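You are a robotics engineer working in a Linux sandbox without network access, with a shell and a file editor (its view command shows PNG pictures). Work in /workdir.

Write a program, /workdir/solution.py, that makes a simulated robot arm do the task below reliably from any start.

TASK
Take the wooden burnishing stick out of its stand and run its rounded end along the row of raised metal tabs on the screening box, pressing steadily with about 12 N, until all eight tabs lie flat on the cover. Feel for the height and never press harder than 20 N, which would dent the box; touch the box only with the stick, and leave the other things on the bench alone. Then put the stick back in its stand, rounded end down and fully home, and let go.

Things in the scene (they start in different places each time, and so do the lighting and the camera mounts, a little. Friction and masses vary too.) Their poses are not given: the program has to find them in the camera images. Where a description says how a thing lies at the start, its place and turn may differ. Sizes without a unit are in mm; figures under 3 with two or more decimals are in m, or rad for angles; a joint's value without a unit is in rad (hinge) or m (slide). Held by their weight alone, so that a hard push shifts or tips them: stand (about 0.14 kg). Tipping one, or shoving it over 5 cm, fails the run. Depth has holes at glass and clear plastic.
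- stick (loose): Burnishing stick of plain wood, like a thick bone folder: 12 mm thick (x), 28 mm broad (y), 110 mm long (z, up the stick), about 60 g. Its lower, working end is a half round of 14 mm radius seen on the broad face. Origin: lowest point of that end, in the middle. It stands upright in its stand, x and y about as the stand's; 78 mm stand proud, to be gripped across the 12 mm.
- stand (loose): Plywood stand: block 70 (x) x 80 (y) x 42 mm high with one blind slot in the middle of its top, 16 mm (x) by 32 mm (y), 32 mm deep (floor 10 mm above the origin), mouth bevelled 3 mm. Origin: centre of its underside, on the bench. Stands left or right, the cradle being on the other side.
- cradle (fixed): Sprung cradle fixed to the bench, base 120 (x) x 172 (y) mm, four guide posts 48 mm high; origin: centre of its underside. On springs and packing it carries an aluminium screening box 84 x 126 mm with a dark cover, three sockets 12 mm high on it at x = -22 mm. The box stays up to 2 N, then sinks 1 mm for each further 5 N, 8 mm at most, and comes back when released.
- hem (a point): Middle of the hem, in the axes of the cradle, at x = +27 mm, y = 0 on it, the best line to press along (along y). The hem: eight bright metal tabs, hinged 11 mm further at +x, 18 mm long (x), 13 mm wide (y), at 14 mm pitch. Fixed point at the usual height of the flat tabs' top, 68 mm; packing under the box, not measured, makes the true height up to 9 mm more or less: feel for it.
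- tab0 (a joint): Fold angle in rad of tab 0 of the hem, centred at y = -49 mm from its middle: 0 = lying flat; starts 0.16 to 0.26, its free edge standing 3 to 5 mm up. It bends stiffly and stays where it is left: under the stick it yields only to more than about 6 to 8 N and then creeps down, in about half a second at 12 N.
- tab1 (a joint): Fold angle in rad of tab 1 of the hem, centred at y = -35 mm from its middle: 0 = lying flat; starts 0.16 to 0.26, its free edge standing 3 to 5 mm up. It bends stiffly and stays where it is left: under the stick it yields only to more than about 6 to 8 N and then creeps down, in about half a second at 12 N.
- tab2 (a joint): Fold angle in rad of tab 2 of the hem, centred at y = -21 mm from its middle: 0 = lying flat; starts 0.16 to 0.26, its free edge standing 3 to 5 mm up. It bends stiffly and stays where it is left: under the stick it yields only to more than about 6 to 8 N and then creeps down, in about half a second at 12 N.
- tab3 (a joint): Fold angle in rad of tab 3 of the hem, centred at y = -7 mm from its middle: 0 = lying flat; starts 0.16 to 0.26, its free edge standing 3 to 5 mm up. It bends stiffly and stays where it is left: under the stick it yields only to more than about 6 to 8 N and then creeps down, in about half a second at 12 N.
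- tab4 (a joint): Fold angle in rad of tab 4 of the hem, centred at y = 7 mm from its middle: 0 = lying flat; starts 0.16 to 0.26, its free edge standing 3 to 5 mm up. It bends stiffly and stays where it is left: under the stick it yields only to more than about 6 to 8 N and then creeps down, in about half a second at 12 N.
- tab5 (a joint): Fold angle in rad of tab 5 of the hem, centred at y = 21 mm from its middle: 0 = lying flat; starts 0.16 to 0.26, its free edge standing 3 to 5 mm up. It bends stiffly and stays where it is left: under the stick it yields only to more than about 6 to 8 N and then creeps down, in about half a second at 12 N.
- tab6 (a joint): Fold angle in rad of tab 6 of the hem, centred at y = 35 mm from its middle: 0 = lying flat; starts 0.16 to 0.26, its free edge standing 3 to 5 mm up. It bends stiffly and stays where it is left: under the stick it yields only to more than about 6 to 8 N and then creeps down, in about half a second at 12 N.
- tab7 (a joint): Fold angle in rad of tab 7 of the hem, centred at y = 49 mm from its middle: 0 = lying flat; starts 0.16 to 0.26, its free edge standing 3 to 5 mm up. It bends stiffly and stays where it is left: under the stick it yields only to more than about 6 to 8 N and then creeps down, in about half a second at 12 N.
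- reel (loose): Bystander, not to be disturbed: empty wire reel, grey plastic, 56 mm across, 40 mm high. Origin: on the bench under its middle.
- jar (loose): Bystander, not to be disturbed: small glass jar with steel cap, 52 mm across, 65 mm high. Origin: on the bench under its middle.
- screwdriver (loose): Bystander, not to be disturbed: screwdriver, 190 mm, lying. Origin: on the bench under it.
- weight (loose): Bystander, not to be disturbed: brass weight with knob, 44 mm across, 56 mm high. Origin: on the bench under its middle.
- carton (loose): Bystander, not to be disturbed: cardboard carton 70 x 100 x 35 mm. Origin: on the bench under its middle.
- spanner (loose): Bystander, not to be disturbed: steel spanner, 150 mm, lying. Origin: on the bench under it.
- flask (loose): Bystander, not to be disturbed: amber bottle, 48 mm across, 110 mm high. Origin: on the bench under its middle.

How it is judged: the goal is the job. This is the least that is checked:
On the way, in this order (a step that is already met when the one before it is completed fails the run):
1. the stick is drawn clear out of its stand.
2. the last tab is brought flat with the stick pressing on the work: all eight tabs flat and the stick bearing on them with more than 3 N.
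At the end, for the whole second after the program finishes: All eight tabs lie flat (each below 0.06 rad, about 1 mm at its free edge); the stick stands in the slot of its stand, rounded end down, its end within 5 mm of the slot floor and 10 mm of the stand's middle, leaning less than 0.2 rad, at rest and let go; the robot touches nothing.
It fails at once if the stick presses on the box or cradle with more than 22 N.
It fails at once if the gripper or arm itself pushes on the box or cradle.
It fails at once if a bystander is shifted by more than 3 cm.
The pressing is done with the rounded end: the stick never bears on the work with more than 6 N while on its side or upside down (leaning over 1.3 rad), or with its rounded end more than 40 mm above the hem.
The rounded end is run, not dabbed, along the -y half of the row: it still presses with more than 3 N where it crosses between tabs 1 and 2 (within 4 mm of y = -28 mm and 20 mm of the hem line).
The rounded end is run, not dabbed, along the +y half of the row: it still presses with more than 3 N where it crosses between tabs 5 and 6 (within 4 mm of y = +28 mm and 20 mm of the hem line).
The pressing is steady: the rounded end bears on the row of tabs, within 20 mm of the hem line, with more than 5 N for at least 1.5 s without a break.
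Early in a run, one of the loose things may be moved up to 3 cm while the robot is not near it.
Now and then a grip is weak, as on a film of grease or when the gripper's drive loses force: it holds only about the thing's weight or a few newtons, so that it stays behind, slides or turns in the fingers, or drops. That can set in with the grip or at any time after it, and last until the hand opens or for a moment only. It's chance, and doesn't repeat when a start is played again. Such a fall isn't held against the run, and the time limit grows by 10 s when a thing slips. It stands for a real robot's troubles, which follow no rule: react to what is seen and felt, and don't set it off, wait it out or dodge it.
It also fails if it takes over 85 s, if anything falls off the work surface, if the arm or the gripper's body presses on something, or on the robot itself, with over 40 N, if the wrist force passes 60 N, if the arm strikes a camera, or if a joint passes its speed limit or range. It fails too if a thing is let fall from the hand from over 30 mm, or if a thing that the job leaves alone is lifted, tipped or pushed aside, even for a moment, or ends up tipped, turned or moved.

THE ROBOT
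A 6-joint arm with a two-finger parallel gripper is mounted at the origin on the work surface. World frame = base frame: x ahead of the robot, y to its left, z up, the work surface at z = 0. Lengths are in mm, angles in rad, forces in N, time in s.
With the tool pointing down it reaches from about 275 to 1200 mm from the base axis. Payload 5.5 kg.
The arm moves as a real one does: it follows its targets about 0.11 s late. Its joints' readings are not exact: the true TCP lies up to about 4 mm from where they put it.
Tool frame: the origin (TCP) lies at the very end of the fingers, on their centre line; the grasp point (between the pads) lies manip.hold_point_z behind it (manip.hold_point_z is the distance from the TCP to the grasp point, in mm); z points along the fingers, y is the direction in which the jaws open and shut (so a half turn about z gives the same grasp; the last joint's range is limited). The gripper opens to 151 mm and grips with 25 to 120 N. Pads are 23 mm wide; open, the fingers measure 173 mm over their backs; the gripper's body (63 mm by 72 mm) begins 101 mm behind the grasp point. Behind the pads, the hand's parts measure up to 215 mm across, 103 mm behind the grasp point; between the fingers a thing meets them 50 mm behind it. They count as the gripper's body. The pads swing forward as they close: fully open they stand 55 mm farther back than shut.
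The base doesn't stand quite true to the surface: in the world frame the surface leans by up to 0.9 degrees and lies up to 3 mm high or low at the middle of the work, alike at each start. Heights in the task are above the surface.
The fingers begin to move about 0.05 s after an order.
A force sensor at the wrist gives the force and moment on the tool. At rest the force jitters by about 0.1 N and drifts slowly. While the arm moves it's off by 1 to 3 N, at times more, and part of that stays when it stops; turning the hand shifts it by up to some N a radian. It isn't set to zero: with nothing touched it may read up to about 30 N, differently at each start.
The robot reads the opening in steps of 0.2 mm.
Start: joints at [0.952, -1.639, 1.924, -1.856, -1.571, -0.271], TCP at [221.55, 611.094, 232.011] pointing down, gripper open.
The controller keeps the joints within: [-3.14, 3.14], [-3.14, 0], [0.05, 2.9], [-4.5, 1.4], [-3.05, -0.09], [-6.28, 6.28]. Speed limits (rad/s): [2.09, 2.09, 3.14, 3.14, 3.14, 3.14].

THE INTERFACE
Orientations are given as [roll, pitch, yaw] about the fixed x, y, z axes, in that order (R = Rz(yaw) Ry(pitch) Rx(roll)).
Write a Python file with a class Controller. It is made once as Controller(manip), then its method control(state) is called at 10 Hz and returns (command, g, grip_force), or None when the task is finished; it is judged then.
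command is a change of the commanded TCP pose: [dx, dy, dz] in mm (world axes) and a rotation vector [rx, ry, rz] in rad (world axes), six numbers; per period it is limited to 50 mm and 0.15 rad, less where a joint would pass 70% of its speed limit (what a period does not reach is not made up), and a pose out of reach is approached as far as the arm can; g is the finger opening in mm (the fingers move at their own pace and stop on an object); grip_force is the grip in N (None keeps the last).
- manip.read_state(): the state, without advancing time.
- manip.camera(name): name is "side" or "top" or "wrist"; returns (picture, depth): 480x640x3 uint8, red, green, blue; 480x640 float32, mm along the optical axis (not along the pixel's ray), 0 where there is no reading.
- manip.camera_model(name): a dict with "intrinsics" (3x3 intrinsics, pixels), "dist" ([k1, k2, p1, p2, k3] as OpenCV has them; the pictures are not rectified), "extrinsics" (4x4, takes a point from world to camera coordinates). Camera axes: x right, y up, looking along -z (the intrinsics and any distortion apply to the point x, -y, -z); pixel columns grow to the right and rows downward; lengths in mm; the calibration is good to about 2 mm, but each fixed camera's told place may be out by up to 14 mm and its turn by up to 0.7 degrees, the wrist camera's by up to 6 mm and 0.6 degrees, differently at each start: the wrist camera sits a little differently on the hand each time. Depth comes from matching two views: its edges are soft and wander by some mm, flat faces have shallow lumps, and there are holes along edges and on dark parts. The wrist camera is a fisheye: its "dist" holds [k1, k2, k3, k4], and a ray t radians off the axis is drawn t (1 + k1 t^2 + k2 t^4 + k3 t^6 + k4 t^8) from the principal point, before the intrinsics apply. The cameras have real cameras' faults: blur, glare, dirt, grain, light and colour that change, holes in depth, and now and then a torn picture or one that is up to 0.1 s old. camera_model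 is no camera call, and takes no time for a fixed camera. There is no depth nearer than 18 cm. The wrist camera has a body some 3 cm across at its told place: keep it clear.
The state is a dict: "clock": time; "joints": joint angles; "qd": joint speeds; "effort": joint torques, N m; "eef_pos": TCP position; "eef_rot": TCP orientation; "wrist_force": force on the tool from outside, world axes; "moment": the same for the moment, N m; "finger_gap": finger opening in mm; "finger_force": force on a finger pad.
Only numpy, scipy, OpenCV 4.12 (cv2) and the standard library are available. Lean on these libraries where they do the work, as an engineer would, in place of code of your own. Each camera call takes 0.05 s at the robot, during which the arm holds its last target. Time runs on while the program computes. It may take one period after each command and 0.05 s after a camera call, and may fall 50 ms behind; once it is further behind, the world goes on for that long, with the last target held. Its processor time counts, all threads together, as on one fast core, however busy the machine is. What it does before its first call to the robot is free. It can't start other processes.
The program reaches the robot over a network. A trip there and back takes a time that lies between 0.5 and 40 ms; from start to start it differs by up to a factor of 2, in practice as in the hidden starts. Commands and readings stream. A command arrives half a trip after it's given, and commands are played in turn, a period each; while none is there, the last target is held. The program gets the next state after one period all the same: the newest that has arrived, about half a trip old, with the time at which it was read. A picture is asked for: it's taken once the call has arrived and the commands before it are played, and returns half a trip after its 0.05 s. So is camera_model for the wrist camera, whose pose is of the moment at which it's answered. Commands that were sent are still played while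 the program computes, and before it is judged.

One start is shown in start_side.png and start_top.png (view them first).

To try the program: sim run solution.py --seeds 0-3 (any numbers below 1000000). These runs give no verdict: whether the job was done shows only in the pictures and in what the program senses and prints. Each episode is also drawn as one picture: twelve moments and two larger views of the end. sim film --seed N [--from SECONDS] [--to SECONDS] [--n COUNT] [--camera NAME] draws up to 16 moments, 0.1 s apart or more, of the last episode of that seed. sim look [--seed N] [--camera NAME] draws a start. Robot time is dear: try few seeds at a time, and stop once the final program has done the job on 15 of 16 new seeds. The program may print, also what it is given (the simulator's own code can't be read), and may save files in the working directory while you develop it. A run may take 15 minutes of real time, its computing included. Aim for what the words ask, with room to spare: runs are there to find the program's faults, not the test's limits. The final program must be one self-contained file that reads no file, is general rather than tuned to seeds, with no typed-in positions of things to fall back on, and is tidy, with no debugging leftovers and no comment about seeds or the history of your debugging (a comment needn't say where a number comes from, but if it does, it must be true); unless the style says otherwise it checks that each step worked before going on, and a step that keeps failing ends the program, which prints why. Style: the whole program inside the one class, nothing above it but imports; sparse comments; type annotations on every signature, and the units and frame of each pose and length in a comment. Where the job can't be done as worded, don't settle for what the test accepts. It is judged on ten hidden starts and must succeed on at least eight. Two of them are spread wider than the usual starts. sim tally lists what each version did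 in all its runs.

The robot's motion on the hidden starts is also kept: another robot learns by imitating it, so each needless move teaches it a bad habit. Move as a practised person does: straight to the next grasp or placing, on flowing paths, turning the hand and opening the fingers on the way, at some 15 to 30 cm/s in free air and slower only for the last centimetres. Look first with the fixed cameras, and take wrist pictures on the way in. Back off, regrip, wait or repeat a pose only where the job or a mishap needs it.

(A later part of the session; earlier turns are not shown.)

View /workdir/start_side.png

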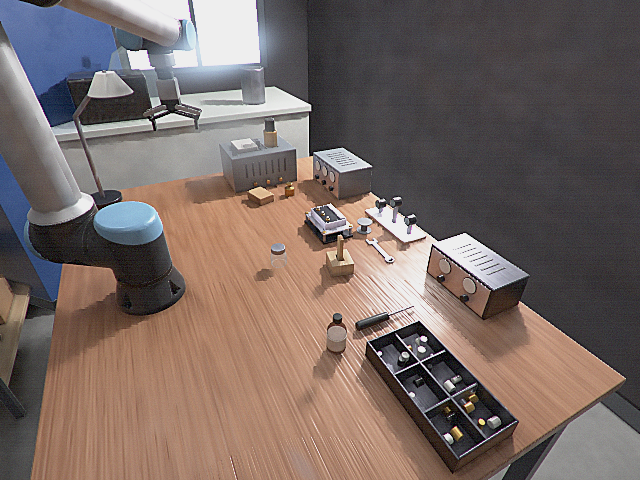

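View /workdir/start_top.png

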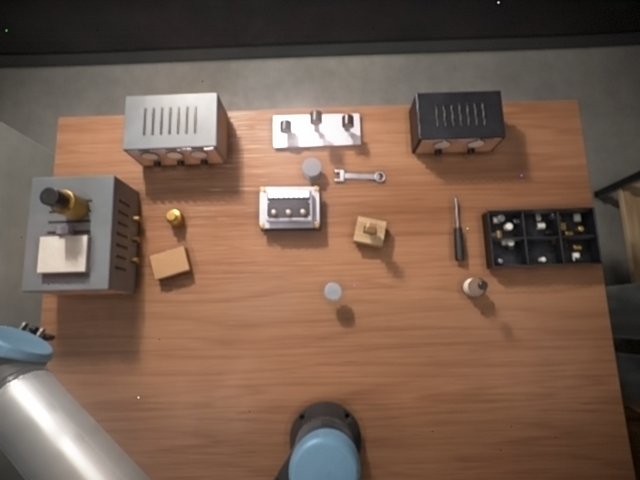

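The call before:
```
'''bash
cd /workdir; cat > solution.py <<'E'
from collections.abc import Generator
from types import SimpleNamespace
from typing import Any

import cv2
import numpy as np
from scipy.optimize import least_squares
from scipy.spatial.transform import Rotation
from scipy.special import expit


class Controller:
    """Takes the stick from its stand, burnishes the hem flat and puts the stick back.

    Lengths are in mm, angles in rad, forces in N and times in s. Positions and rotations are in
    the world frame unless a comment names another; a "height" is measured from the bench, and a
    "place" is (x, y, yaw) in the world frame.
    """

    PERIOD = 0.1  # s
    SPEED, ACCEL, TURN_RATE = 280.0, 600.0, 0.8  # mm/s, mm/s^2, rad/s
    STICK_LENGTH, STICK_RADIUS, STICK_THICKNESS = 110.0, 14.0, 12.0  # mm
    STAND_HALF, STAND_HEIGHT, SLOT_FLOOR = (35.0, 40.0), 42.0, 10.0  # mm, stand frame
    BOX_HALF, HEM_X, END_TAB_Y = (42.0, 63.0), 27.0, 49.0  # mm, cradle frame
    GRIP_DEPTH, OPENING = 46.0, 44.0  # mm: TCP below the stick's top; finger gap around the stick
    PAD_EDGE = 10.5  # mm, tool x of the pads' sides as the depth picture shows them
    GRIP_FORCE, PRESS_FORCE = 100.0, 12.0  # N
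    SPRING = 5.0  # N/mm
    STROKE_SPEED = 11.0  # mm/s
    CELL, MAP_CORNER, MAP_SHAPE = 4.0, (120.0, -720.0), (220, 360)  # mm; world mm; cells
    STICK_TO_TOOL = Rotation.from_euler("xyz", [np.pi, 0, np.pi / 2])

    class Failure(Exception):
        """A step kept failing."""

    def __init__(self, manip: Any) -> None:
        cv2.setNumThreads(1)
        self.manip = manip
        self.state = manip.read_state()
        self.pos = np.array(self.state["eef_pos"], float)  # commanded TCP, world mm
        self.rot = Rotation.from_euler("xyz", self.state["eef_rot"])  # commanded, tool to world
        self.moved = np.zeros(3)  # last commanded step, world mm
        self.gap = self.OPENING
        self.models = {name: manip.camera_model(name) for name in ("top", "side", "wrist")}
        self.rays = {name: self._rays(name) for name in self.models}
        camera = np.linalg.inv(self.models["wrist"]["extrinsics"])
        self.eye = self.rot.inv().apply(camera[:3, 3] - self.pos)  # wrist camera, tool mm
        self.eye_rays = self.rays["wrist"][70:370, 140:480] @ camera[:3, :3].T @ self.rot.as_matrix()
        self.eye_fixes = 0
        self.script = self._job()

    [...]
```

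```text
seed 0: ran (29.94 s, 0.97 s of it while the program computed)
  peaks (forces smoothed over 0.04 s; joint_speed as a share of its limit): {'wrist_N': 19.19, 'joint_speed': 0.48}
  printed:
    stand [473.098 -54.124  -1.391] 0.0887669535553769 -0.7493053110760686 [  90.871    4.48  -223.465]
    head [2.412 2.338] [0.169 2.894] -0.4347517965895127 120.07583003841775 0.16196810536465692
    stand [472.859 -48.995   0.201] 0.009715449668123412 2.450815722492642 [  91.038    4.592 -223.465]
    head [1.992 0.114] [3.286 0.051] 0.0157022845504457 120.0389103178093 0.01888625977139037
    box [498.728 235.103  -0.625] 0.02030868085001897 57.51260967685971 -8.045357590472491
    box [497.017 229.163  -0.602] 0.01991137157344121 57.3113242322988 -3.1073484098230795
    stand [470.907 -48.833  -1.358] 0.10418374085438942 -2.566512823998286 [  91.038    4.592 -223.465]
    stand [472.343 -46.136  -1.357] 0.09675323825114164 -4.483789255329464 [  91.038    4.592 -223.465]
    stand [471.661 -47.3    -1.373] 0.10465719067021549 6.073310471032013 [  91.015    4.588 -223.465]
    head [-1.862  3.596] [-5.168  3.533] -0.18200672279952013 120.07793594028308 0.19258942238853932
seed 1: ran (29.77 s, 0.99 s of it while the program computed)
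  peaks (forces smoothed over 0.04 s; joint_speed as a share of its limit): {'wrist_N': 14.27, 'joint_speed': 0.38}
  printed:
    stand [471.493 266.279   1.516] 0.11356111230668856 -3.9030197046670416 [  89.048    9.594 -223.442]
    head [ 0.85  -7.443] [2.217 3.683] -0.008168296668844555 119.34680899133474 0.035931194561282506
    stand [468.9   268.81   -0.079] 0.011363032215779459 1.0400325943135558 [  89.172    9.837 -223.442]
    head [-0.453  1.273] [-1.436  1.344] 0.008337009633233722 119.49185590479442 0.018597024428057742
    box [ 604.167 -250.686    0.572] 0.016352980764853763 70.63735919354025 0.34563918924724035
    box [ 603.027 -247.62     0.574] 0.013819751288770972 70.44659648742515 1.8412465884296612
    stand [465.181 275.144   1.461] 0.11630014221131373 -4.630874898020361 [  89.172    9.837 -223.442]
    stand [466.262 272.838   1.474] 0.10412889977419418 -6.506658069347621 [  89.172    9.837 -223.442]
    stand [466.135 271.448   1.521] 0.12593891011814795 4.759869810577886 [  89.228    9.743 -223.442]
    head [ 6.034 -2.608] [ 6.07  -2.732] 1.4105619285132507 119.77536622065334 0.013224923966097115
seed 0 drawn, picture: /workdir/pics/film_14_0.png
seed 1 drawn, picture: /workdir/pics/film_14_1.png
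2 run
 3.09   46.7 -170.9  210.1 | 200.3|  -2.1   0.4  -4.0 |  0.16  0.02 -0.04 | 44.0   0.0 _take/_fly/_travel
 3.19   69.6 -186.2  207.0 | 191.1|  -1.0  -1.7  -3.9 |  0.15  0.01 -0.05 | 44.0   0.0 _take/_fly/_travel
 3.29   92.0 -201.3  202.0 | 181.5|  -0.5  -1.5  -4.3 |  0.09 -0.09 -0.05 | 44.0   0.0 _take/_fly/_travel
 3.39  111.7 -214.7  194.1 | 174.9|  -0.7  -2.4  -4.0 |  0.04 -0.16 -0.04 | 44.0   0.0 _take/_fly/_travel
 3.49  126.6 -225.0  184.9 | 172.6|  -0.7  -1.2  -5.6 |  0.04 -0.13 -0.05 | 44.0   0.0 _take/_travel
 3.77  140.6 -234.8  174.8 | 170.3|  -1.3  -1.0  -4.3 |  0.18  0.01 -0.04 | 44.0   0.0 _take/_travel
 3.87  140.9 -235.7  173.2 | 168.0|  -1.3  -0.9  -4.7 |  0.17  0.02 -0.04 | 44.0   0.0 _take/_travel
 3.97  141.3 -236.9  171.1 | 165.7|  -1.4  -1.1  -4.9 |  0.18  0.02 -0.04 | 44.0   0.0 _take/_travel
 4.07  141.6 -238.2  168.8 | 163.4|  -1.1  -1.0  -3.7 |  0.16  0.02 -0.04 | 44.0   0.0 _take/_travel
 4.17  142.0 -239.5  166.5 | 161.1|  -0.8  -1.4  -4.7 |  0.16  0.00 -0.05 | 44.0   0.0 _take/_travel
 4.27  142.4 -240.8  164.2 | 158.6|  -0.4  -0.9  -4.3 |  0.16 -0.01 -0.04 | 44.0   0.0 _take/_travel
 4.37  142.7 -242.0  161.8 | 156.2|  -1.2  -0.5  -5.0 |  0.16 -0.01 -0.04 | 44.0   0.0 _take/_travel
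 4.47  143.0 -243.2  159.5 | 153.6|  -0.7   0.3  -5.2 |  0.16 -0.04 -0.04 | 44.0   0.0 _take/_travel
 4.57  143.3 -244.2  157.0 | 151.1|   0.4   0.3  -5.0 |  0.15 -0.04 -0.05 | 44.0   0.0 _take/_travel
 4.67  143.5 -245.0  154.5 | 148.5|   1.0  -0.6  -5.1 |  0.16 -0.05 -0.04 | 44.0   0.0 _take/_travel
 4.77  143.7 -245.8  152.0 | 145.8|   0.7  -1.1  -4.4 |  0.15 -0.06 -0.04 | 44.0   0.0 _take/_travel
 4.87  143.9 -246.3  149.3 | 143.2|   1.6  -0.1  -4.3 |  0.12 -0.07 -0.05 | 44.0   0.0 _take/_travel
 4.97  144.0 -246.7  146.7 | 140.5|   1.9   0.1  -4.1 |  0.13 -0.08 -0.05 | 44.0   0.0 _take/_travel
 5.07  144.0 -247.0  144.1 | 138.1|   2.4  -0.4  -5.4 |  0.13 -0.08 -0.05 | 44.0   0.0 _take/_travel
 5.17  144.1 -247.0  141.4 | 135.9|   2.5  -1.5  -5.3 |  0.11 -0.10 -0.04 | 44.0   0.0 _take/_travel
 5.27  144.0 -247.1  138.9 | 134.0|   3.4  -0.6  -4.6 |  0.11 -0.10 -0.05 | 44.0   0.0 _take/_travel
 5.37  144.1 -247.1  136.7 | 132.5|   2.7  -0.3  -4.3 |  0.10 -0.09 -0.05 | 44.0   0.0 _take/_travel
 5.47  144.1 -247.1  134.7 | 131.2|   2.6  -0.5  -4.5 |  0.10 -0.11 -0.04 | 44.0   0.0 _take/_travel
 5.57  144.0 -247.1  133.0 | 130.5|   3.0  -0.9  -4.3 |  0.09 -0.11 -0.05 | 44.0   0.0 _take/_travel
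 5.83  144.1 -247.0  131.3 | 129.2|   3.2  -0.5  -4.6 |  0.10 -0.12 -0.04 | 44.0   0.0 _take/_travel
 5.93  144.0 -246.9  130.7 | 127.4|   3.3  -0.1  -4.3 |  0.08 -0.12 -0.05 | 44.0   0.0 _take/_travel
 6.03  143.8 -246.7  129.7 | 124.9|   3.1  -0.3  -4.3 |  0.09 -0.11 -0.05 | 44.0   0.0 _take/_travel
 6.13  143.5 -246.4  127.9 | 121.8|   2.7  -0.8  -4.4 |  0.09 -0.12 -0.04 | 44.0   0.0 _take/_travel
 6.23  143.1 -245.9  125.7 | 118.2|   2.4  -1.0  -4.2 |  0.10 -0.11 -0.05 | 44.0   0.0 _take/_travel
 6.33  142.5 -245.3  122.8 | 114.4|   2.4  -0.9  -3.9 |  0.11 -0.11 -0.05 | 44.0   0.0 _take/_travel
 6.43  141.8 -244.6  119.3 | 110.7|   1.8  -0.5  -4.8 |  0.12 -0.10 -0.05 | 44.0   0.0 _take/_travel
 6.53  141.2 -243.9  115.7 | 106.9|   1.6  -1.1  -4.4 |  0.13 -0.09 -0.05 | 44.0   0.0 _take/_travel
 6.63  140.6 -243.2  111.9 | 103.0|   1.3   0.0  -4.6 |  0.14 -0.07 -0.05 | 44.0   0.0 _take/_travel
 6.73  140.0 -242.6  108.1 |  99.2|   1.2  -0.4  -4.2 |  0.14 -0.06 -0.05 | 44.0   0.0 _take/_travel
 6.83  139.6 -242.2  104.3 |  95.3|   1.2  -0.1  -4.2 |  0.16 -0.06 -0.05 | 44.0   0.0 _take/_travel
 6.93  139.3 -241.8  100.5 |  91.5|   0.3   0.1  -3.9 |  0.16 -0.04 -0.05 | 44.0   0.0 _take/_travel
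 7.03  139.1 -241.6   96.6 |  87.6|   0.9  -0.5  -4.3 |  0.16 -0.04 -0.04 | 44.0   0.0 _take/_travel
 7.13  139.0 -241.4   92.8 |  84.2|  -0.9  -0.4  -3.8 |  0.17 -0.02 -0.05 | 44.0   0.0 _take/_travel
 7.23  138.9 -241.4   88.9 |  81.4|  -1.1   0.3  -4.9 |  0.17 -0.01 -0.04 | 44.0   0.0 _take/_travel
 7.33  138.9 -241.4   85.4 |  79.2|  -0.6  -0.7  -4.9 |  0.16 -0.00 -0.04 | 44.0   0.0 _take/_travel
 7.43  138.9 -241.4   82.4 |  77.7|  -1.4  -0.6  -4.6 |  0.17 -0.00 -0.04 | 44.0   0.0 _take/_travel
 7.53  138.9 -241.4   80.0 |  76.8|  -1.3  -0.5  -4.8 |  0.17  0.01 -0.04 | 44.0   0.0 _take/_travel
 7.63  138.9 -241.4   78.3 |  76.4|  -1.5  -1.2  -4.8 |  0.16  0.02 -0.03 | 44.0   0.0 _take/_travel
 7.73  138.9 -241.4   77.2 |  76.4|  -1.8  -0.9  -4.6 |  0.16  0.03 -0.04 | 44.0   0.0 _take/_wait
 7.83  138.9 -241.4   76.6 |  76.4|  -1.5  -1.2  -4.5 |  0.16  0.02 -0.04 | 41.3   0.0 _take/_wait
 7.93  138.8 -241.4   76.4 |  76.4|  -1.3  -1.0  -4.6 |  0.16  0.02 -0.04 | 25.8   0.0 _take/_wait
 8.03  139.0 -241.4   76.5 |  76.4|  -1.3  -0.3   8.1 |  0.60 -0.00 -0.04 | 10.5  46.1 _take/_wait
 8.13  139.6 -241.3   77.1 |  76.4|  -1.0  -0.6   2.0 |  0.43 -0.08 -0.04 |  8.4 100.5 _take/_wait
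 8.23  139.6 -241.3   77.0 |  76.4|  -1.1  -0.5   2.4 |  0.43 -0.09 -0.04 |  8.4 100.5 _take/_wait
 8.33  139.6 -241.2   77.0 |  79.6|  -1.0  -0.7   2.2 |  0.43 -0.08 -0.04 |  8.4 100.5 _take/_travel
 8.43  139.5 -241.3   77.1 |  88.9|  -0.4  -0.8  -2.8 |  0.42 -0.38 -0.04 |  8.4 100.5 _take/_travel
 8.53  138.7 -241.4   79.0 | 100.4|  -1.8  -0.9  -7.0 |  0.16  0.05 -0.05 |  8.4 100.6 _take/_travel
 8.63  138.6 -241.5   86.1 | 114.5|  -0.9  -1.9  -6.8 |  0.15  0.02 -0.04 |  8.4 100.6 _burnish/_fly/_travel
 8.81  139.1 -241.4  100.3 | 134.3|  -1.4  -1.2  -7.3 |  0.16  0.02 -0.04 |  8.4 100.6 _burnish/_fly/_travel
 8.91  138.6 -241.4  110.6 | 159.0|  -1.3  -1.9  -6.8 |  0.15  0.03 -0.05 |  8.4 100.6 _burnish/_fly/_travel
 9.01  138.6 -241.3  128.1 | 180.0|  -1.2  -1.6  -5.9 |  0.09  0.01 -0.05 |  8.4 100.6 _burnish/_fly/_travel
 9.11  138.1 -239.8  150.7 | 194.7|  -1.6  -2.5  -5.0 |  0.08 -0.04 -0.04 |  8.4 100.6 _burnish/_fly/_travel
 9.21  136.6 -236.4  172.5 | 204.3|  -1.3  -3.0  -5.1 |  0.10 -0.02 -0.03 |  8.4 100.6 _burnish/_fly/_travel
 9.31  133.9 -231.1  189.3 | 210.8|  -0.4  -3.1  -4.7 | -0.06 -0.10 -0.04 |  8.4 100.6 _burnish/_fly/_travel
 9.41  128.5 -221.2  200.8 | 214.3|  -0.7  -3.0  -3.2 | -0.13 -0.13 -0.04 |  8.4 100.6 _burnish/_fly/_travel
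 9.51  119.8 -205.0  208.4 | 215.4|  -1.1  -2.4  -4.8 | -0.07 -0.12 -0.04 |  8.4 100.6 _burnish/_fly/_travel
 9.61  108.3 -183.5  212.9 | 215.0|   1.1  -0.6  -3.0 |  0.08 -0.04 -0.04 |  8.4 100.6 _burnish/_fly/_travel
 9.71   95.6 -160.0  214.9 | 213.7|  -0.9  -1.0  -5.6 |  0.14 -0.02 -0.04 |  8.4 100.6 _burnish/_fly/_travel
 9.81   82.6 -136.0  215.1 | 211.0|  -0.4  -0.9  -5.2 |  0.16 -0.03 -0.04 |  8.4 100.6 _burnish/_fly/_travel
 9.91   69.7 -112.1  214.1 | 206.7|  -1.0   0.3  -6.0 |  0.18 -0.01 -0.05 |  8.4 100.6 _burnish/_fly/_travel
10.01   57.1  -88.9  211.8 | 200.3|  -1.6   1.2  -6.3 |  0.31  0.05 -0.05 |  8.4 100.6 _burnish/_fly/_travel
10.11   46.4  -69.2  208.0 | 189.1|   0.3   0.9  -5.2 |  0.38  0.08 -0.05 |  8.4 100.6 _burnish/_fly/_travel
10.21   38.7  -54.8  202.1 | 178.9|  -1.1   1.3  -4.5 |  0.38  0.08 -0.05 |  8.4 100.6 _burnish/_fly/_travel
10.31   33.8  -46.0  192.6 | 169.7|   0.7  -0.0  -5.2 |  0.25 -0.00 -0.06 |  8.4 100.6 _burnish/_travel
10.53   29.5  -38.8  178.5 | 160.5|   1.1   0.4  -3.7 |  0.21 -0.08 -0.04 |  8.4 100.6 _burnish/_travel
10.63   28.8  -39.2  172.3 | 151.3|   1.9  -0.2  -4.6 |  0.16 -0.09 -0.05 |  8.4 100.6 _burnish/_travel
10.73   27.6  -40.4  163.4 | 142.1|   1.3  -0.2  -5.4 |  0.13 -0.05 -0.05 |  8.4 100.6 _burnish/_travel
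10.83   26.4  -41.4  154.3 | 135.0|   0.8  -0.4  -5.5 |  0.16 -0.06 -0.04 |  8.4 100.6 _burnish/_travel
10.93   25.2  -42.5  145.2 | 129.9|   1.2  -0.4  -6.0 |  0.14 -0.06 -0.05 |  8.4 100.6 _burnish/_travel
11.16   23.9  -44.0  134.8 | 127.7|  -0.2   0.5  -4.7 |  0.26  0.00 -0.05 |  8.4 100.6 _burnish/_travel
11.26   25.4  -46.2  131.5 | 127.1|   0.8  -0.7  -5.3 |  0.11 -0.09 -0.05 |  8.4 100.6 _burnish
11.36   26.5  -48.3  128.6 | 126.5|   0.4  -0.4  -4.3 |  0.15  0.01 -0.05 |  8.4 101.0 _burnish
11.46   27.0  -48.7  127.6 | 125.9|   0.0   0.0   0.0 |  0.08  0.43 -0.05 |  8.4 101.5 _burnish
11.56   27.2  -48.7  127.2 | 125.3|  -0.6  -0.3   1.6 |  0.01  0.54 -0.05 |  8.4 101.8 _burnish
11.66   27.2  -48.7  126.6 | 124.7|  -0.5  -0.3   2.4 |  0.01  0.56 -0.05 |  8.4 101.8 _burnish
11.76   27.3  -48.7  126.0 | 124.1|  -1.0  -0.3   2.5 |  0.01  0.73 -0.04 |  8.4 101.9 _burnish
11.86   27.3  -48.7  125.5 | 123.5|  -0.9  -0.1   2.7 |  0.05  0.66 -0.04 |  8.4 101.9 _burnish
11.96   27.3  -48.7  124.8 | 122.9|  -0.1   0.2   2.4 |  0.08  0.50 -0.05 |  8.4 101.9 _burnish
12.06   27.3  -48.7  124.2 | 122.3|  -0.9   0.2   2.5 |  0.08  0.73 -0.05 |  8.4 101.9 _burnish
12.16   27.3  -48.7  123.7 | 121.7|  -0.7   0.2   2.7 |  0.10  0.56 -0.04 |  8.4 102.0 _burnish
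12.26   27.4  -48.6  123.1 | 121.3|  -1.0   0.2   3.8 |  0.05  0.67 -0.05 |  8.4 102.1 _burnish
12.36   27.4  -48.6  122.6 | 120.9|  -1.5  -0.2   5.5 | -0.06  0.95 -0.04 |  8.4 102.5 _burnish
12.46   27.5  -48.5  122.2 | 120.7|  -2.2  -0.7   7.4 | -0.19  1.11 -0.05 |  8.4 102.8 _burnish
12.56   27.5  -48.5  121.9 | 120.5|  -2.3  -0.8   8.7 | -0.30  1.24 -0.04 |  8.4 103.0 _burnish
12.66   27.6  -48.5  121.7 | 120.4|  -2.2  -0.7   9.9 | -0.37  1.32 -0.04 |  8.4 103.1 _burnish
12.76   27.6  -48.5  121.5 | 120.3|  -2.5  -1.1  10.3 | -0.42  1.39 -0.05 |  8.4 103.2 _burnish
12.86   27.7  -48.4  121.5 | 120.2|  -1.7  -0.9  10.3 | -0.35  1.02 -0.05 |  8.4 103.4 _burnish
12.96   27.7  -48.4  121.5 | 120.2|  -1.7  -0.9  10.7 | -0.37  1.09 -0.05 |  8.4 103.4 _burnish
13.06   27.7  -48.4  121.4 | 120.1|  -1.9  -1.1  10.8 | -0.40  1.15 -0.04 |  8.4 103.4 _burnish
13.16   27.7  -48.4  121.3 | 120.1|  -2.0  -1.2  11.2 | -0.42  1.18 -0.05 |  8.4 103.4 _burnish
13.26   27.7  -48.4  121.2 | 120.1|  -1.9  -1.1  11.3 | -0.43  1.21 -0.04 |  8.4 103.4 _burnish
13.36   27.8  -48.4  121.2 | 120.0|  -2.3  -1.1  11.4 | -0.44  1.24 -0.04 |  8.4 103.4 _burnish
13.46   27.7  -48.4  121.2 | 120.0|  -2.3  -1.2  11.4 | -0.45  1.26 -0.05 |  8.4 103.4 _burnish
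13.56   27.7  -48.3  121.2 | 120.0|  -2.3  -1.8  11.7 | -0.60  1.29 -0.04 |  8.4 103.4 _burnish
13.66   27.8  -47.6  121.2 | 120.0|  -0.9  -3.0  11.7 | -1.19  0.79 -0.06 |  8.4 103.6 _burnish
13.76   28.0  -46.7  121.2 | 120.1|  -0.0  -3.8  11.5 | -1.62  0.32 -0.05 |  8.4 103.6 _burnish
13.86   28.0  -45.7  121.2 | 120.2|   0.1  -5.8  11.8 | -2.39  0.14 -0.04 |  8.4 103.6 _burnish
13.96   28.0  -44.8  121.2 | 120.3|  -0.2  -7.3  12.6 | -3.01  0.05 -0.03 |  8.4 103.7 _burnish
14.06   28.0  -43.8  121.2 | 120.4|   0.2  -7.2  12.0 | -3.24  0.02 -0.04 |  8.4 103.6 _burnish
14.16   28.0  -42.6  121.3 | 120.5|   0.5  -6.1  11.3 | -2.73  0.00 -0.05 |  8.4 103.5 _burnish
14.26   28.0  -41.4  121.5 | 120.4|   0.5  -5.2  10.4 | -2.15 -0.01 -0.05 |  8.4 103.4 _burnish
14.36   28.0  -40.2  121.5 | 120.3|   0.7  -3.9   9.9 | -1.54 -0.12 -0.06 |  8.4 103.3 _burnish
14.46   28.0  -39.1  121.6 | 120.2|   0.9  -3.2   9.5 | -1.24 -0.09 -0.05 |  8.4 103.2 _burnish
14.56   28.0  -37.9  121.5 | 120.1|   0.7  -2.9   9.8 | -1.04 -0.05 -0.06 |  8.4 103.2 _burnish
14.66   28.0  -36.8  121.4 | 120.0|   0.4  -3.4   9.9 | -1.26 -0.01 -0.05 |  8.4 103.2 _burnish
14.76   28.0  -35.7  121.3 | 119.9|   0.6  -3.2  10.4 | -1.33 -0.01 -0.06 |  8.4 103.3 _burnish
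14.86   28.0  -34.6  121.2 | 119.9|   0.5  -3.6  10.6 | -1.36 -0.01 -0.05 |  8.4 103.3 _burnish
14.96   28.0  -33.5  121.1 | 119.9|   0.5  -4.4  11.3 | -1.89 -0.05 -0.05 |  8.4 103.4 _burnish
15.06   28.0  -32.6  121.1 | 120.1|   0.5  -6.3  11.9 | -2.79 -0.09 -0.04 |  8.4 103.5 _burnish
15.16   28.0  -31.7  121.0 | 120.3|   0.4  -8.6  12.2 | -3.66 -0.06 -0.04 |  8.4 103.6 _burnish
15.26   28.0  -30.7  121.0 | 120.5|   0.4  -9.4  12.2 | -4.03  0.03 -0.03 |  8.4 103.6 _burnish
15.36   27.9  -29.7  121.1 | 120.6|   0.8  -9.5  11.5 | -4.09  0.03 -0.03 |  8.4 103.6 _burnish
15.46   27.9  -28.4  121.4 | 120.6|   0.6  -6.6  10.9 | -2.98  0.01 -0.04 |  8.4 103.6 _burnish
15.56   27.9  -27.1  121.6 | 120.6|   0.9  -5.5   9.6 | -2.11 -0.05 -0.05 |  8.4 103.4 _burnish
15.66   27.9  -25.9  121.6 | 120.4|   1.2  -3.6   8.6 | -1.60 -0.06 -0.05 |  8.4 103.3 _burnish
15.76   27.9  -24.7  121.6 | 120.2|   1.0  -2.3   8.8 | -1.13 -0.01 -0.05 |  8.4 103.2 _burnish
15.86   27.9  -23.6  121.5 | 120.0|   0.4  -3.1   9.0 | -1.28 -0.02 -0.05 |  8.4 103.1 _burnish
15.96   27.9  -22.4  121.4 | 119.9|   0.4  -2.4   9.4 | -1.03 -0.02 -0.05 |  8.4 103.1 _burnish
16.06   28.0  -21.3  121.2 | 119.8|   0.8  -2.6  10.0 | -1.09 -0.01 -0.05 |  8.4 103.2 _burnish
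16.16   28.0  -20.2  121.2 | 119.8|   0.4  -2.9  10.5 | -1.26  0.01 -0.06 |  8.4 103.3 _burnish
16.26   28.0  -19.1  121.0 | 119.8|   0.6  -3.9  11.0 | -1.65 -0.03 -0.05 |  8.4 103.3 _burnish
16.36   28.0  -18.2  120.9 | 119.9|   0.8  -5.7  11.7 | -2.45 -0.07 -0.04 |  8.4 103.4 _burnish
16.46   28.0  -17.3  120.9 | 120.0|   0.9  -7.9  12.2 | -3.38 -0.10 -0.04 |  8.4 103.5 _burnish
16.56   28.0  -16.3  120.9 | 120.2|   0.6  -9.0  12.2 | -3.85 -0.02 -0.03 |  8.4 103.5 _burnish
16.66   27.9  -15.2  121.0 | 120.4|   0.4  -8.0  11.7 | -3.51  0.01 -0.04 |  8.4 103.5 _burnish
16.76   27.9  -14.0  121.2 | 120.3|   0.3  -5.8  10.5 | -2.57 -0.02 -0.04 |  8.4 103.5 _burnish
16.86   27.9  -12.8  121.4 | 120.2|   0.9  -4.6  10.0 | -1.95 -0.04 -0.05 |  8.4 103.5 _burnish
16.96   27.9  -11.5  121.4 | 120.1|   0.7  -3.9   9.2 | -1.49 -0.05 -0.06 |  8.4 103.4 _burnish
17.06   27.9  -10.4  121.4 | 120.0|   0.8  -2.3   9.4 | -0.93 -0.06 -0.05 |  8.4 103.2 _burnish
17.16   27.9   -9.2  121.2 | 119.9|   0.4  -3.2   9.7 | -1.19 -0.04 -0.05 |  8.4 103.2 _burnish
17.26   27.9   -8.1  121.1 | 119.8|   0.6  -3.0  10.0 | -1.21 -0.00 -0.05 |  8.4 103.2 _burnish
17.36   28.0   -7.0  121.1 | 119.7|   0.5  -3.5  10.2 | -1.28 -0.00 -0.05 |  8.4 103.2 _burnish
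17.46   28.0   -5.9  121.0 | 119.6|   0.5  -3.3  10.3 | -1.28 -0.03 -0.04 |  8.4 103.2 _burnish
17.56   28.0   -4.8  120.9 | 119.6|   0.4  -4.1  10.3 | -1.57 -0.04 -0.05 |  8.4 103.3 _burnish
17.66   27.9   -3.8  120.8 | 119.6|   0.3  -5.5  11.2 | -2.32 -0.06 -0.04 |  8.4 103.4 _burnish
17.76   28.0   -2.9  120.7 | 119.8|   0.3  -7.3  12.0 | -3.10 -0.04 -0.04 |  8.4 103.4 _burnish
17.86   28.0   -1.9  120.7 | 119.9|   0.3  -7.6  11.9 | -3.47  0.02 -0.04 |  8.4 103.5 _burnish
17.96   27.9   -0.8  120.8 | 120.0|   0.3  -6.9  11.9 | -3.06  0.02 -0.05 |  8.4 103.6 _burnish
18.06   27.9    0.4  120.9 | 120.0|   0.7  -5.4  10.9 | -2.34 -0.03 -0.06 |  8.4 103.6 _burnish
18.16   28.0    1.7  121.1 | 119.9|   0.6  -4.4  10.2 | -1.83 -0.05 -0.05 |  8.4 103.5 _burnish
18.26   27.9    2.8  121.1 | 119.8|   0.6  -3.5   9.7 | -1.35 -0.05 -0.06 |  8.4 103.4 _burnish
18.36   27.9    4.0  121.1 | 119.7|   0.8  -3.3   9.9 | -1.21 -0.07 -0.05 |  8.4 103.3 _burnish
18.46   27.9    5.1  121.0 | 119.6|   0.6  -3.1  10.0 | -1.21 -0.02 -0.06 |  8.4 103.3 _burnish
18.56   27.9    6.2  120.9 | 119.6|   0.3  -3.4  10.6 | -1.26 -0.02 -0.05 |  8.4 103.3 _burnish
18.66   28.0    7.4  120.9 | 119.5|   0.6  -2.9  10.0 | -1.21 -0.00 -0.05 |  8.4 103.3 _burnish
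18.76   28.0    8.5  120.8 | 119.4|   0.4  -2.6  10.5 | -1.03 -0.07 -0.06 |  8.4 103.3 _burnish
18.86   28.0    9.5  120.7 | 119.4|   0.5  -4.2  11.1 | -1.88 -0.06 -0.06 |  8.4 103.3 _burnish
18.96   28.0   10.5  120.6 | 119.6|   0.9  -6.2  11.9 | -2.69 -0.08 -0.04 |  8.4 103.4 _burnish
19.06   28.0   11.4  120.5 | 119.7|   0.8  -8.1  12.4 | -3.44 -0.05 -0.04 |  8.4 103.5 _burnish
19.16   27.9   12.4  120.6 | 119.9|   0.4  -8.3  12.2 | -3.56 -0.02 -0.04 |  8.4 103.5 _burnish
19.26   27.9   13.5  120.7 | 119.9|   0.2  -6.8  11.2 | -2.90 -0.01 -0.04 |  8.4 103.5 _burnish
19.36   27.9   14.8  120.9 | 119.8|   0.4  -5.6   9.6 | -2.18 -0.04 -0.05 |  8.4 103.5 _burnish
19.46   27.9   16.0  121.0 | 119.8|   0.4  -4.0   9.8 | -1.64 -0.04 -0.05 |  8.4 103.5 _burnish
19.56   27.9   17.2  121.0 | 119.6|   0.9  -2.9   9.6 | -1.25 -0.06 -0.05 |  8.4 103.3 _burnish
19.66   27.9   18.4  120.9 | 119.5|   0.2  -1.9   9.6 | -0.89 -0.05 -0.06 |  8.4 103.3 _burnish
19.76   27.9   19.5  120.8 | 119.4|   0.5  -2.6   9.8 | -1.06 -0.02 -0.05 |  8.4 103.3 _burnish
19.86   27.9   20.6  120.7 | 119.3|   0.6  -3.1  10.4 | -1.24 -0.01 -0.05 |  8.4 103.3 _burnish
19.96   27.9   21.7  120.6 | 119.3|   0.5  -3.1  11.0 | -1.28 -0.01 -0.05 |  8.4 103.3 _burnish
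20.06   28.0   22.8  120.6 | 119.2|   0.7  -3.0  10.7 | -1.29 -0.03 -0.07 |  8.4 103.3 _burnish
20.16   27.9   23.9  120.5 | 119.2|   0.8  -3.6  11.1 | -1.54 -0.04 -0.06 |  8.4 103.3 _burnish
20.26   28.0   24.8  120.4 | 119.3|   0.8  -5.2  11.6 | -2.28 -0.08 -0.04 |  8.4 103.4 _burnish
20.36   28.0   25.8  120.4 | 119.4|   0.5  -7.0  11.9 | -2.95 -0.04 -0.04 |  8.4 103.4 _burnish
20.46   27.9   26.8  120.4 | 119.5|   0.7  -6.8  11.8 | -2.96 -0.03 -0.05 |  8.4 103.5 _burnish
20.56   27.9   28.0  120.5 | 119.5|   0.8  -5.7  11.3 | -2.52 -0.03 -0.05 |  8.4 103.5 _burnish
20.66   27.9   29.2  120.6 | 119.5|   0.8  -4.6  10.4 | -2.01 -0.06 -0.05 |  8.4 103.5 _burnish
20.76   27.9   30.4  120.7 | 119.4|   0.7  -3.7  10.1 | -1.58 -0.05 -0.05 |  8.4 103.5 _burnish
20.86   27.9   31.6  120.7 | 119.3|   0.9  -2.7   9.9 | -1.03 -0.08 -0.05 |  8.4 103.4 _burnish
20.96   27.9   32.7  120.6 | 119.2|   0.7  -2.9  10.1 | -1.19 -0.01 -0.06 |  8.4 103.4 _burnish
21.06   27.9   33.8  120.5 | 119.1|   0.6  -3.2  10.3 | -1.22 -0.02 -0.06 |  8.4 103.4 _burnish
21.16   27.9   34.9  120.4 | 119.1|   0.7  -3.1  10.6 | -1.28 -0.01 -0.05 |  8.4 103.4 _burnish
21.26   28.0   36.0  120.4 | 119.1|   0.8  -3.1  11.0 | -1.28 -0.02 -0.05 |  8.4 103.4 _burnish
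21.36   28.0   37.1  120.4 | 119.0|   0.5  -3.1  11.4 | -1.32 -0.03 -0.05 |  8.4 103.4 _burnish
21.46   28.0   38.2  120.3 | 119.0|   0.4  -4.1  11.0 | -1.85 -0.07 -0.04 |  8.4 103.4 _burnish
21.56   27.9   39.1  120.2 | 119.1|   0.6  -5.9  11.5 | -2.62 -0.08 -0.05 |  8.4 103.4 _burnish
21.66   28.0   40.0  120.2 | 119.2|   0.4  -7.1  11.8 | -3.20 -0.03 -0.04 |  8.4 103.5 _burnish
21.76   27.9   41.1  120.2 | 119.4|   0.4  -6.7  12.1 | -3.06 -0.01 -0.04 |  8.4 103.5 _burnish
21.86   27.9   42.3  120.3 | 119.4|   0.9  -5.7  11.5 | -2.41 -0.03 -0.05 |  8.4 103.5 _burnish
21.96   27.9   43.5  120.4 | 119.3|   0.6  -4.0  10.7 | -1.91 -0.05 -0.05 |  8.4 103.5 _burnish
22.06   27.9   44.7  120.5 | 119.2|   0.5  -3.3  10.1 | -1.39 -0.05 -0.05 |  8.4 103.4 _burnish
22.16   27.9   45.9  120.5 | 119.1|   0.3  -2.7   9.5 | -1.12 -0.06 -0.06 |  8.4 103.3 _burnish
22.26   27.9   47.0  120.4 | 119.0|   0.4  -2.5   9.9 | -0.96 -0.04 -0.06 |  8.4 103.3 _burnish
22.36   27.9   48.2  120.4 | 118.9|   0.2  -2.8  10.5 | -1.25 -0.01 -0.05 |  8.4 103.3 _burnish
22.46   27.9   49.2  120.2 | 118.8|   0.3  -2.5  10.6 | -1.20  0.01 -0.05 |  8.4 103.3 _burnish
22.56   27.9   49.6  120.2 | 118.8|   0.7  -2.7  10.8 | -1.08  0.01 -0.06 |  8.4 103.3 _burnish
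22.66   27.9   49.6  120.1 | 118.8|   0.4  -2.8  11.0 | -1.14  0.02 -0.06 |  8.4 103.3 _burnish
22.76   27.9   49.6  120.1 | 118.7|   0.1  -2.9  11.2 | -1.16  0.06 -0.06 |  8.4 103.3 _burnish
22.86   27.9   49.6  120.1 | 118.7|   0.5  -2.6  11.2 | -1.17  0.09 -0.06 |  8.4 103.3 _burnish
22.96   27.9   49.7  120.1 | 118.7|  -0.1  -2.8  11.3 | -1.18  0.10 -0.07 |  8.4 103.3 _burnish
23.06   27.9   49.7  120.0 | 118.7|   0.3  -3.0  11.5 | -1.18  0.10 -0.06 |  8.4 103.3 _burnish
23.16   27.9   49.7  120.0 | 121.4|   0.1  -2.9  11.6 | -1.19  0.11 -0.06 |  8.4 103.4 _burnish/_travel
23.26   27.9   49.6  120.1 | 128.7|   0.7  -2.7  10.3 | -1.08 -0.11 -0.06 |  8.4 103.4 _burnish/_travel
23.36   27.7   49.4  121.9 | 138.9|   1.6  -0.4   1.6 | -0.16 -0.49 -0.05 |  8.4 102.0 _put_back/_fly/_travel
23.54   27.0   49.0  128.8 | 153.5|   0.7   0.5  -6.8 |  0.16 -0.07 -0.05 |  8.4 100.6 _put_back/_fly/_travel
23.64   26.8   48.6  136.0 | 164.8|   0.1   0.3  -7.0 |  0.19 -0.04 -0.05 |  8.4 100.6 _put_back/_fly/_travel
23.74   27.6   47.3  148.6 | 171.0|  -0.2   1.8  -5.0 |  0.40  0.01 -0.05 |  8.4 100.6 _put_back/_fly/_travel
23.84   30.3   41.0  160.7 | 176.2|   0.5   2.1  -3.8 |  0.44  0.04 -0.05 |  8.4 100.6 _put_back/_fly/_travel
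23.94   35.4   28.0  168.7 | 181.6|   1.1   2.1  -4.7 |  0.42  0.05 -0.05 |  8.4 100.6 _put_back/_fly/_travel
24.04   42.8    8.8  174.6 | 186.5|  -1.5   1.1  -5.7 |  0.34  0.03 -0.05 |  8.4 100.6 _put_back/_fly/_travel
24.14   51.9  -14.8  179.9 | 191.2|  -0.2   0.7  -4.7 |  0.21 -0.02 -0.05 |  8.4 100.6 _put_back/_fly/_travel
24.24   61.6  -39.9  185.0 | 195.8|   1.3   1.2  -4.8 |  0.18 -0.03 -0.05 |  8.4 100.6 _put_back/_fly/_travel
24.34   71.5  -65.3  189.7 | 200.0|  -0.2  -0.7  -4.0 |  0.16 -0.03 -0.04 |  8.4 100.6 _put_back/_fly/_travel
24.44   81.3  -90.8  194.3 | 202.8|  -0.9  -1.5  -5.0 |  0.17 -0.02 -0.05 |  8.4 100.6 _put_back/_fly/_travel
24.54   91.1 -116.3  198.6 | 203.4|  -0.6  -0.9  -3.9 |  0.17  0.00 -0.05 |  8.4 100.6 _put_back/_fly/_travel
24.64  101.0 -141.9  201.8 | 200.0|  -1.4   0.5  -4.8 |  0.17  0.01 -0.05 |  8.4 100.6 _put_back/_fly/_travel
24.74  111.0 -167.6  203.0 | 191.8|  -1.3  -2.3  -4.5 |  0.13 -0.01 -0.05 |  8.4 100.6 _put_back/_fly/_travel
24.84  120.5 -192.0  200.8 | 179.0|   0.3  -0.9  -4.9 | -0.05 -0.07 -0.04 |  8.4 100.6 _put_back/_fly/_travel
24.94  127.9 -211.7  194.0 | 160.8|  -0.9  -2.0  -4.8 | -0.15 -0.12 -0.04 |  8.4 100.6 _put_back/_fly/_travel
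25.04  132.8 -224.3  182.7 | 145.8|  -0.7  -2.4  -4.9 | -0.05 -0.06 -0.04 |  8.4 100.6 _put_back/_fly/_travel
25.14  135.5 -231.8  166.7 | 136.4|  -1.1  -2.5  -5.0 |  0.07 -0.00 -0.04 |  8.4 100.6 _put_back/_fly/_travel
25.24  137.1 -236.9  151.1 | 129.5|   0.0  -2.4  -5.9 |  0.08  0.01 -0.03 |  8.4 100.6 _put_back/_travel
25.49  138.8 -241.4  136.1 | 122.6|  -1.3  -0.8  -3.9 |  0.16  0.02 -0.04 |  8.4 100.6 _put_back/_travel
25.59  139.1 -241.4  131.5 | 116.4|  -0.9  -1.2  -4.9 |  0.16  0.01 -0.05 |  8.4 100.6 _put_back/_travel
25.69  138.9 -241.4  124.9 | 112.5|  -2.2  -1.8  -4.9 |  0.16  0.03 -0.04 |  8.4 100.6 _put_back/_travel
25.94  138.8 -241.4  116.2 | 108.6|  -1.3  -1.4  -4.6 |  0.16  0.02 -0.04 |  8.4 100.6 _put_back/_travel
26.04  138.9 -241.4  113.6 | 104.7|  -1.4  -1.7  -4.7 |  0.17  0.03 -0.05 |  8.4 100.6 _put_back/_travel
26.14  138.9 -241.4  109.9 | 100.8|  -1.0  -1.3  -5.8 |  0.16  0.02 -0.04 |  8.4 100.6 _put_back/_travel
26.24  138.9 -241.4  105.9 |  96.9|  -1.8  -1.7  -4.9 |  0.15  0.03 -0.04 |  8.4 100.6 _put_back/_travel
26.34  138.9 -241.4  102.1 |  93.0|  -1.2  -1.6  -5.3 |  0.15  0.03 -0.04 |  8.4 100.6 _put_back/_travel
26.44  138.9 -241.4   98.2 |  89.1|  -1.1  -1.5  -5.1 |  0.15  0.03 -0.04 |  8.4 100.6 _put_back/_travel
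26.54  138.9 -241.4   94.3 |  85.2|  -1.5  -0.9  -5.3 |  0.16  0.02 -0.05 |  8.4 100.6 _put_back/_travel
26.64  138.8 -241.4   90.4 |  81.3|  -1.7  -1.1  -5.3 |  0.16  0.02 -0.03 |  8.4 100.6 _put_back/_travel
26.74  138.9 -241.4   86.4 |  78.4|  -1.5  -1.6  -5.3 |  0.15  0.02 -0.04 |  8.4 100.6 _put_back/_travel
26.84  138.8 -241.4   82.6 |  78.0|  -2.1  -1.9  -5.3 |  0.15  0.03 -0.04 |  8.4 100.6 _put_back
26.94  138.8 -241.4   79.5 |  77.6|  -1.8  -1.1  -5.7 |  0.16  0.02 -0.05 |  8.4 100.6 _put_back
27.04  138.8 -241.4   78.2 |  77.2|  -1.5  -1.3  -5.0 |  0.17  0.02 -0.04 |  8.4 100.6 _put_back
27.14  138.8 -241.4   77.7 |  76.8|  -1.3  -1.3  -5.5 |  0.17  0.02 -0.04 |  8.4 100.6 _put_back
27.24  138.8 -241.4   77.3 |  76.4|  -1.6  -1.0  -5.1 |  0.16  0.03 -0.05 |  8.4 100.6 _put_back
27.34  139.0 -241.4   77.1 |  76.4|  -2.6  -1.1   0.8 |  0.10  0.57 -0.04 |  8.4 101.7 _put_back/_wait
27.44  139.3 -241.3   76.9 |  76.4|  -1.2  -1.2  -5.2 |  0.18 -0.08 -0.04 | 11.0  29.0 _put_back/_wait
27.54  138.9 -241.4   76.5 |  76.4|  -1.4  -1.1  -4.5 |  0.17  0.04 -0.04 | 26.5   0.0 _put_back/_wait
27.64  138.9 -241.4   76.4 |  76.4|  -1.6  -1.3  -4.5 |  0.17  0.03 -0.04 | 42.5   0.0 _put_back/_wait
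27.74  138.9 -241.4   76.4 |  79.7|  -1.5  -1.3  -4.6 |  0.17  0.03 -0.04 | 44.0   0.0 _put_back/_travel
27.84  138.8 -241.4   76.6 |  89.6|  -1.8  -1.2  -5.1 |  0.17  0.04 -0.04 | 44.0   0.0 _put_back/_travel
27.94  138.7 -241.4   79.1 | 106.1|  -1.5  -1.9  -6.0 |  0.15  0.03 -0.04 | 44.0   0.0 _put_back/_travel
28.04  138.6 -241.5   86.9 | 126.8|  -1.1  -1.2  -5.5 |  0.17  0.02 -0.04 | 44.0   0.0 _put_back/_travel
28.14  138.7 -241.4  101.1 | 143.3|  -1.2  -0.3  -6.8 |  0.17  0.03 -0.04 | 44.0   0.0 _put_back/_travel
28.24  139.0 -241.4  119.8 | 153.1|  -1.9  -1.8  -5.1 |  0.17  0.01 -0.05 | 44.0   0.0 _put_back/_travel
28.34  139.3 -241.4  137.3 | 156.4|  -2.1  -0.9  -3.4 |  0.17  0.01 -0.04 | 44.0   0.0 _put_back/_travel
28.44  139.3 -241.3  149.3 | 156.4|  -1.9  -2.0  -3.3 |  0.17  0.02 -0.05 | 44.0   0.0
```

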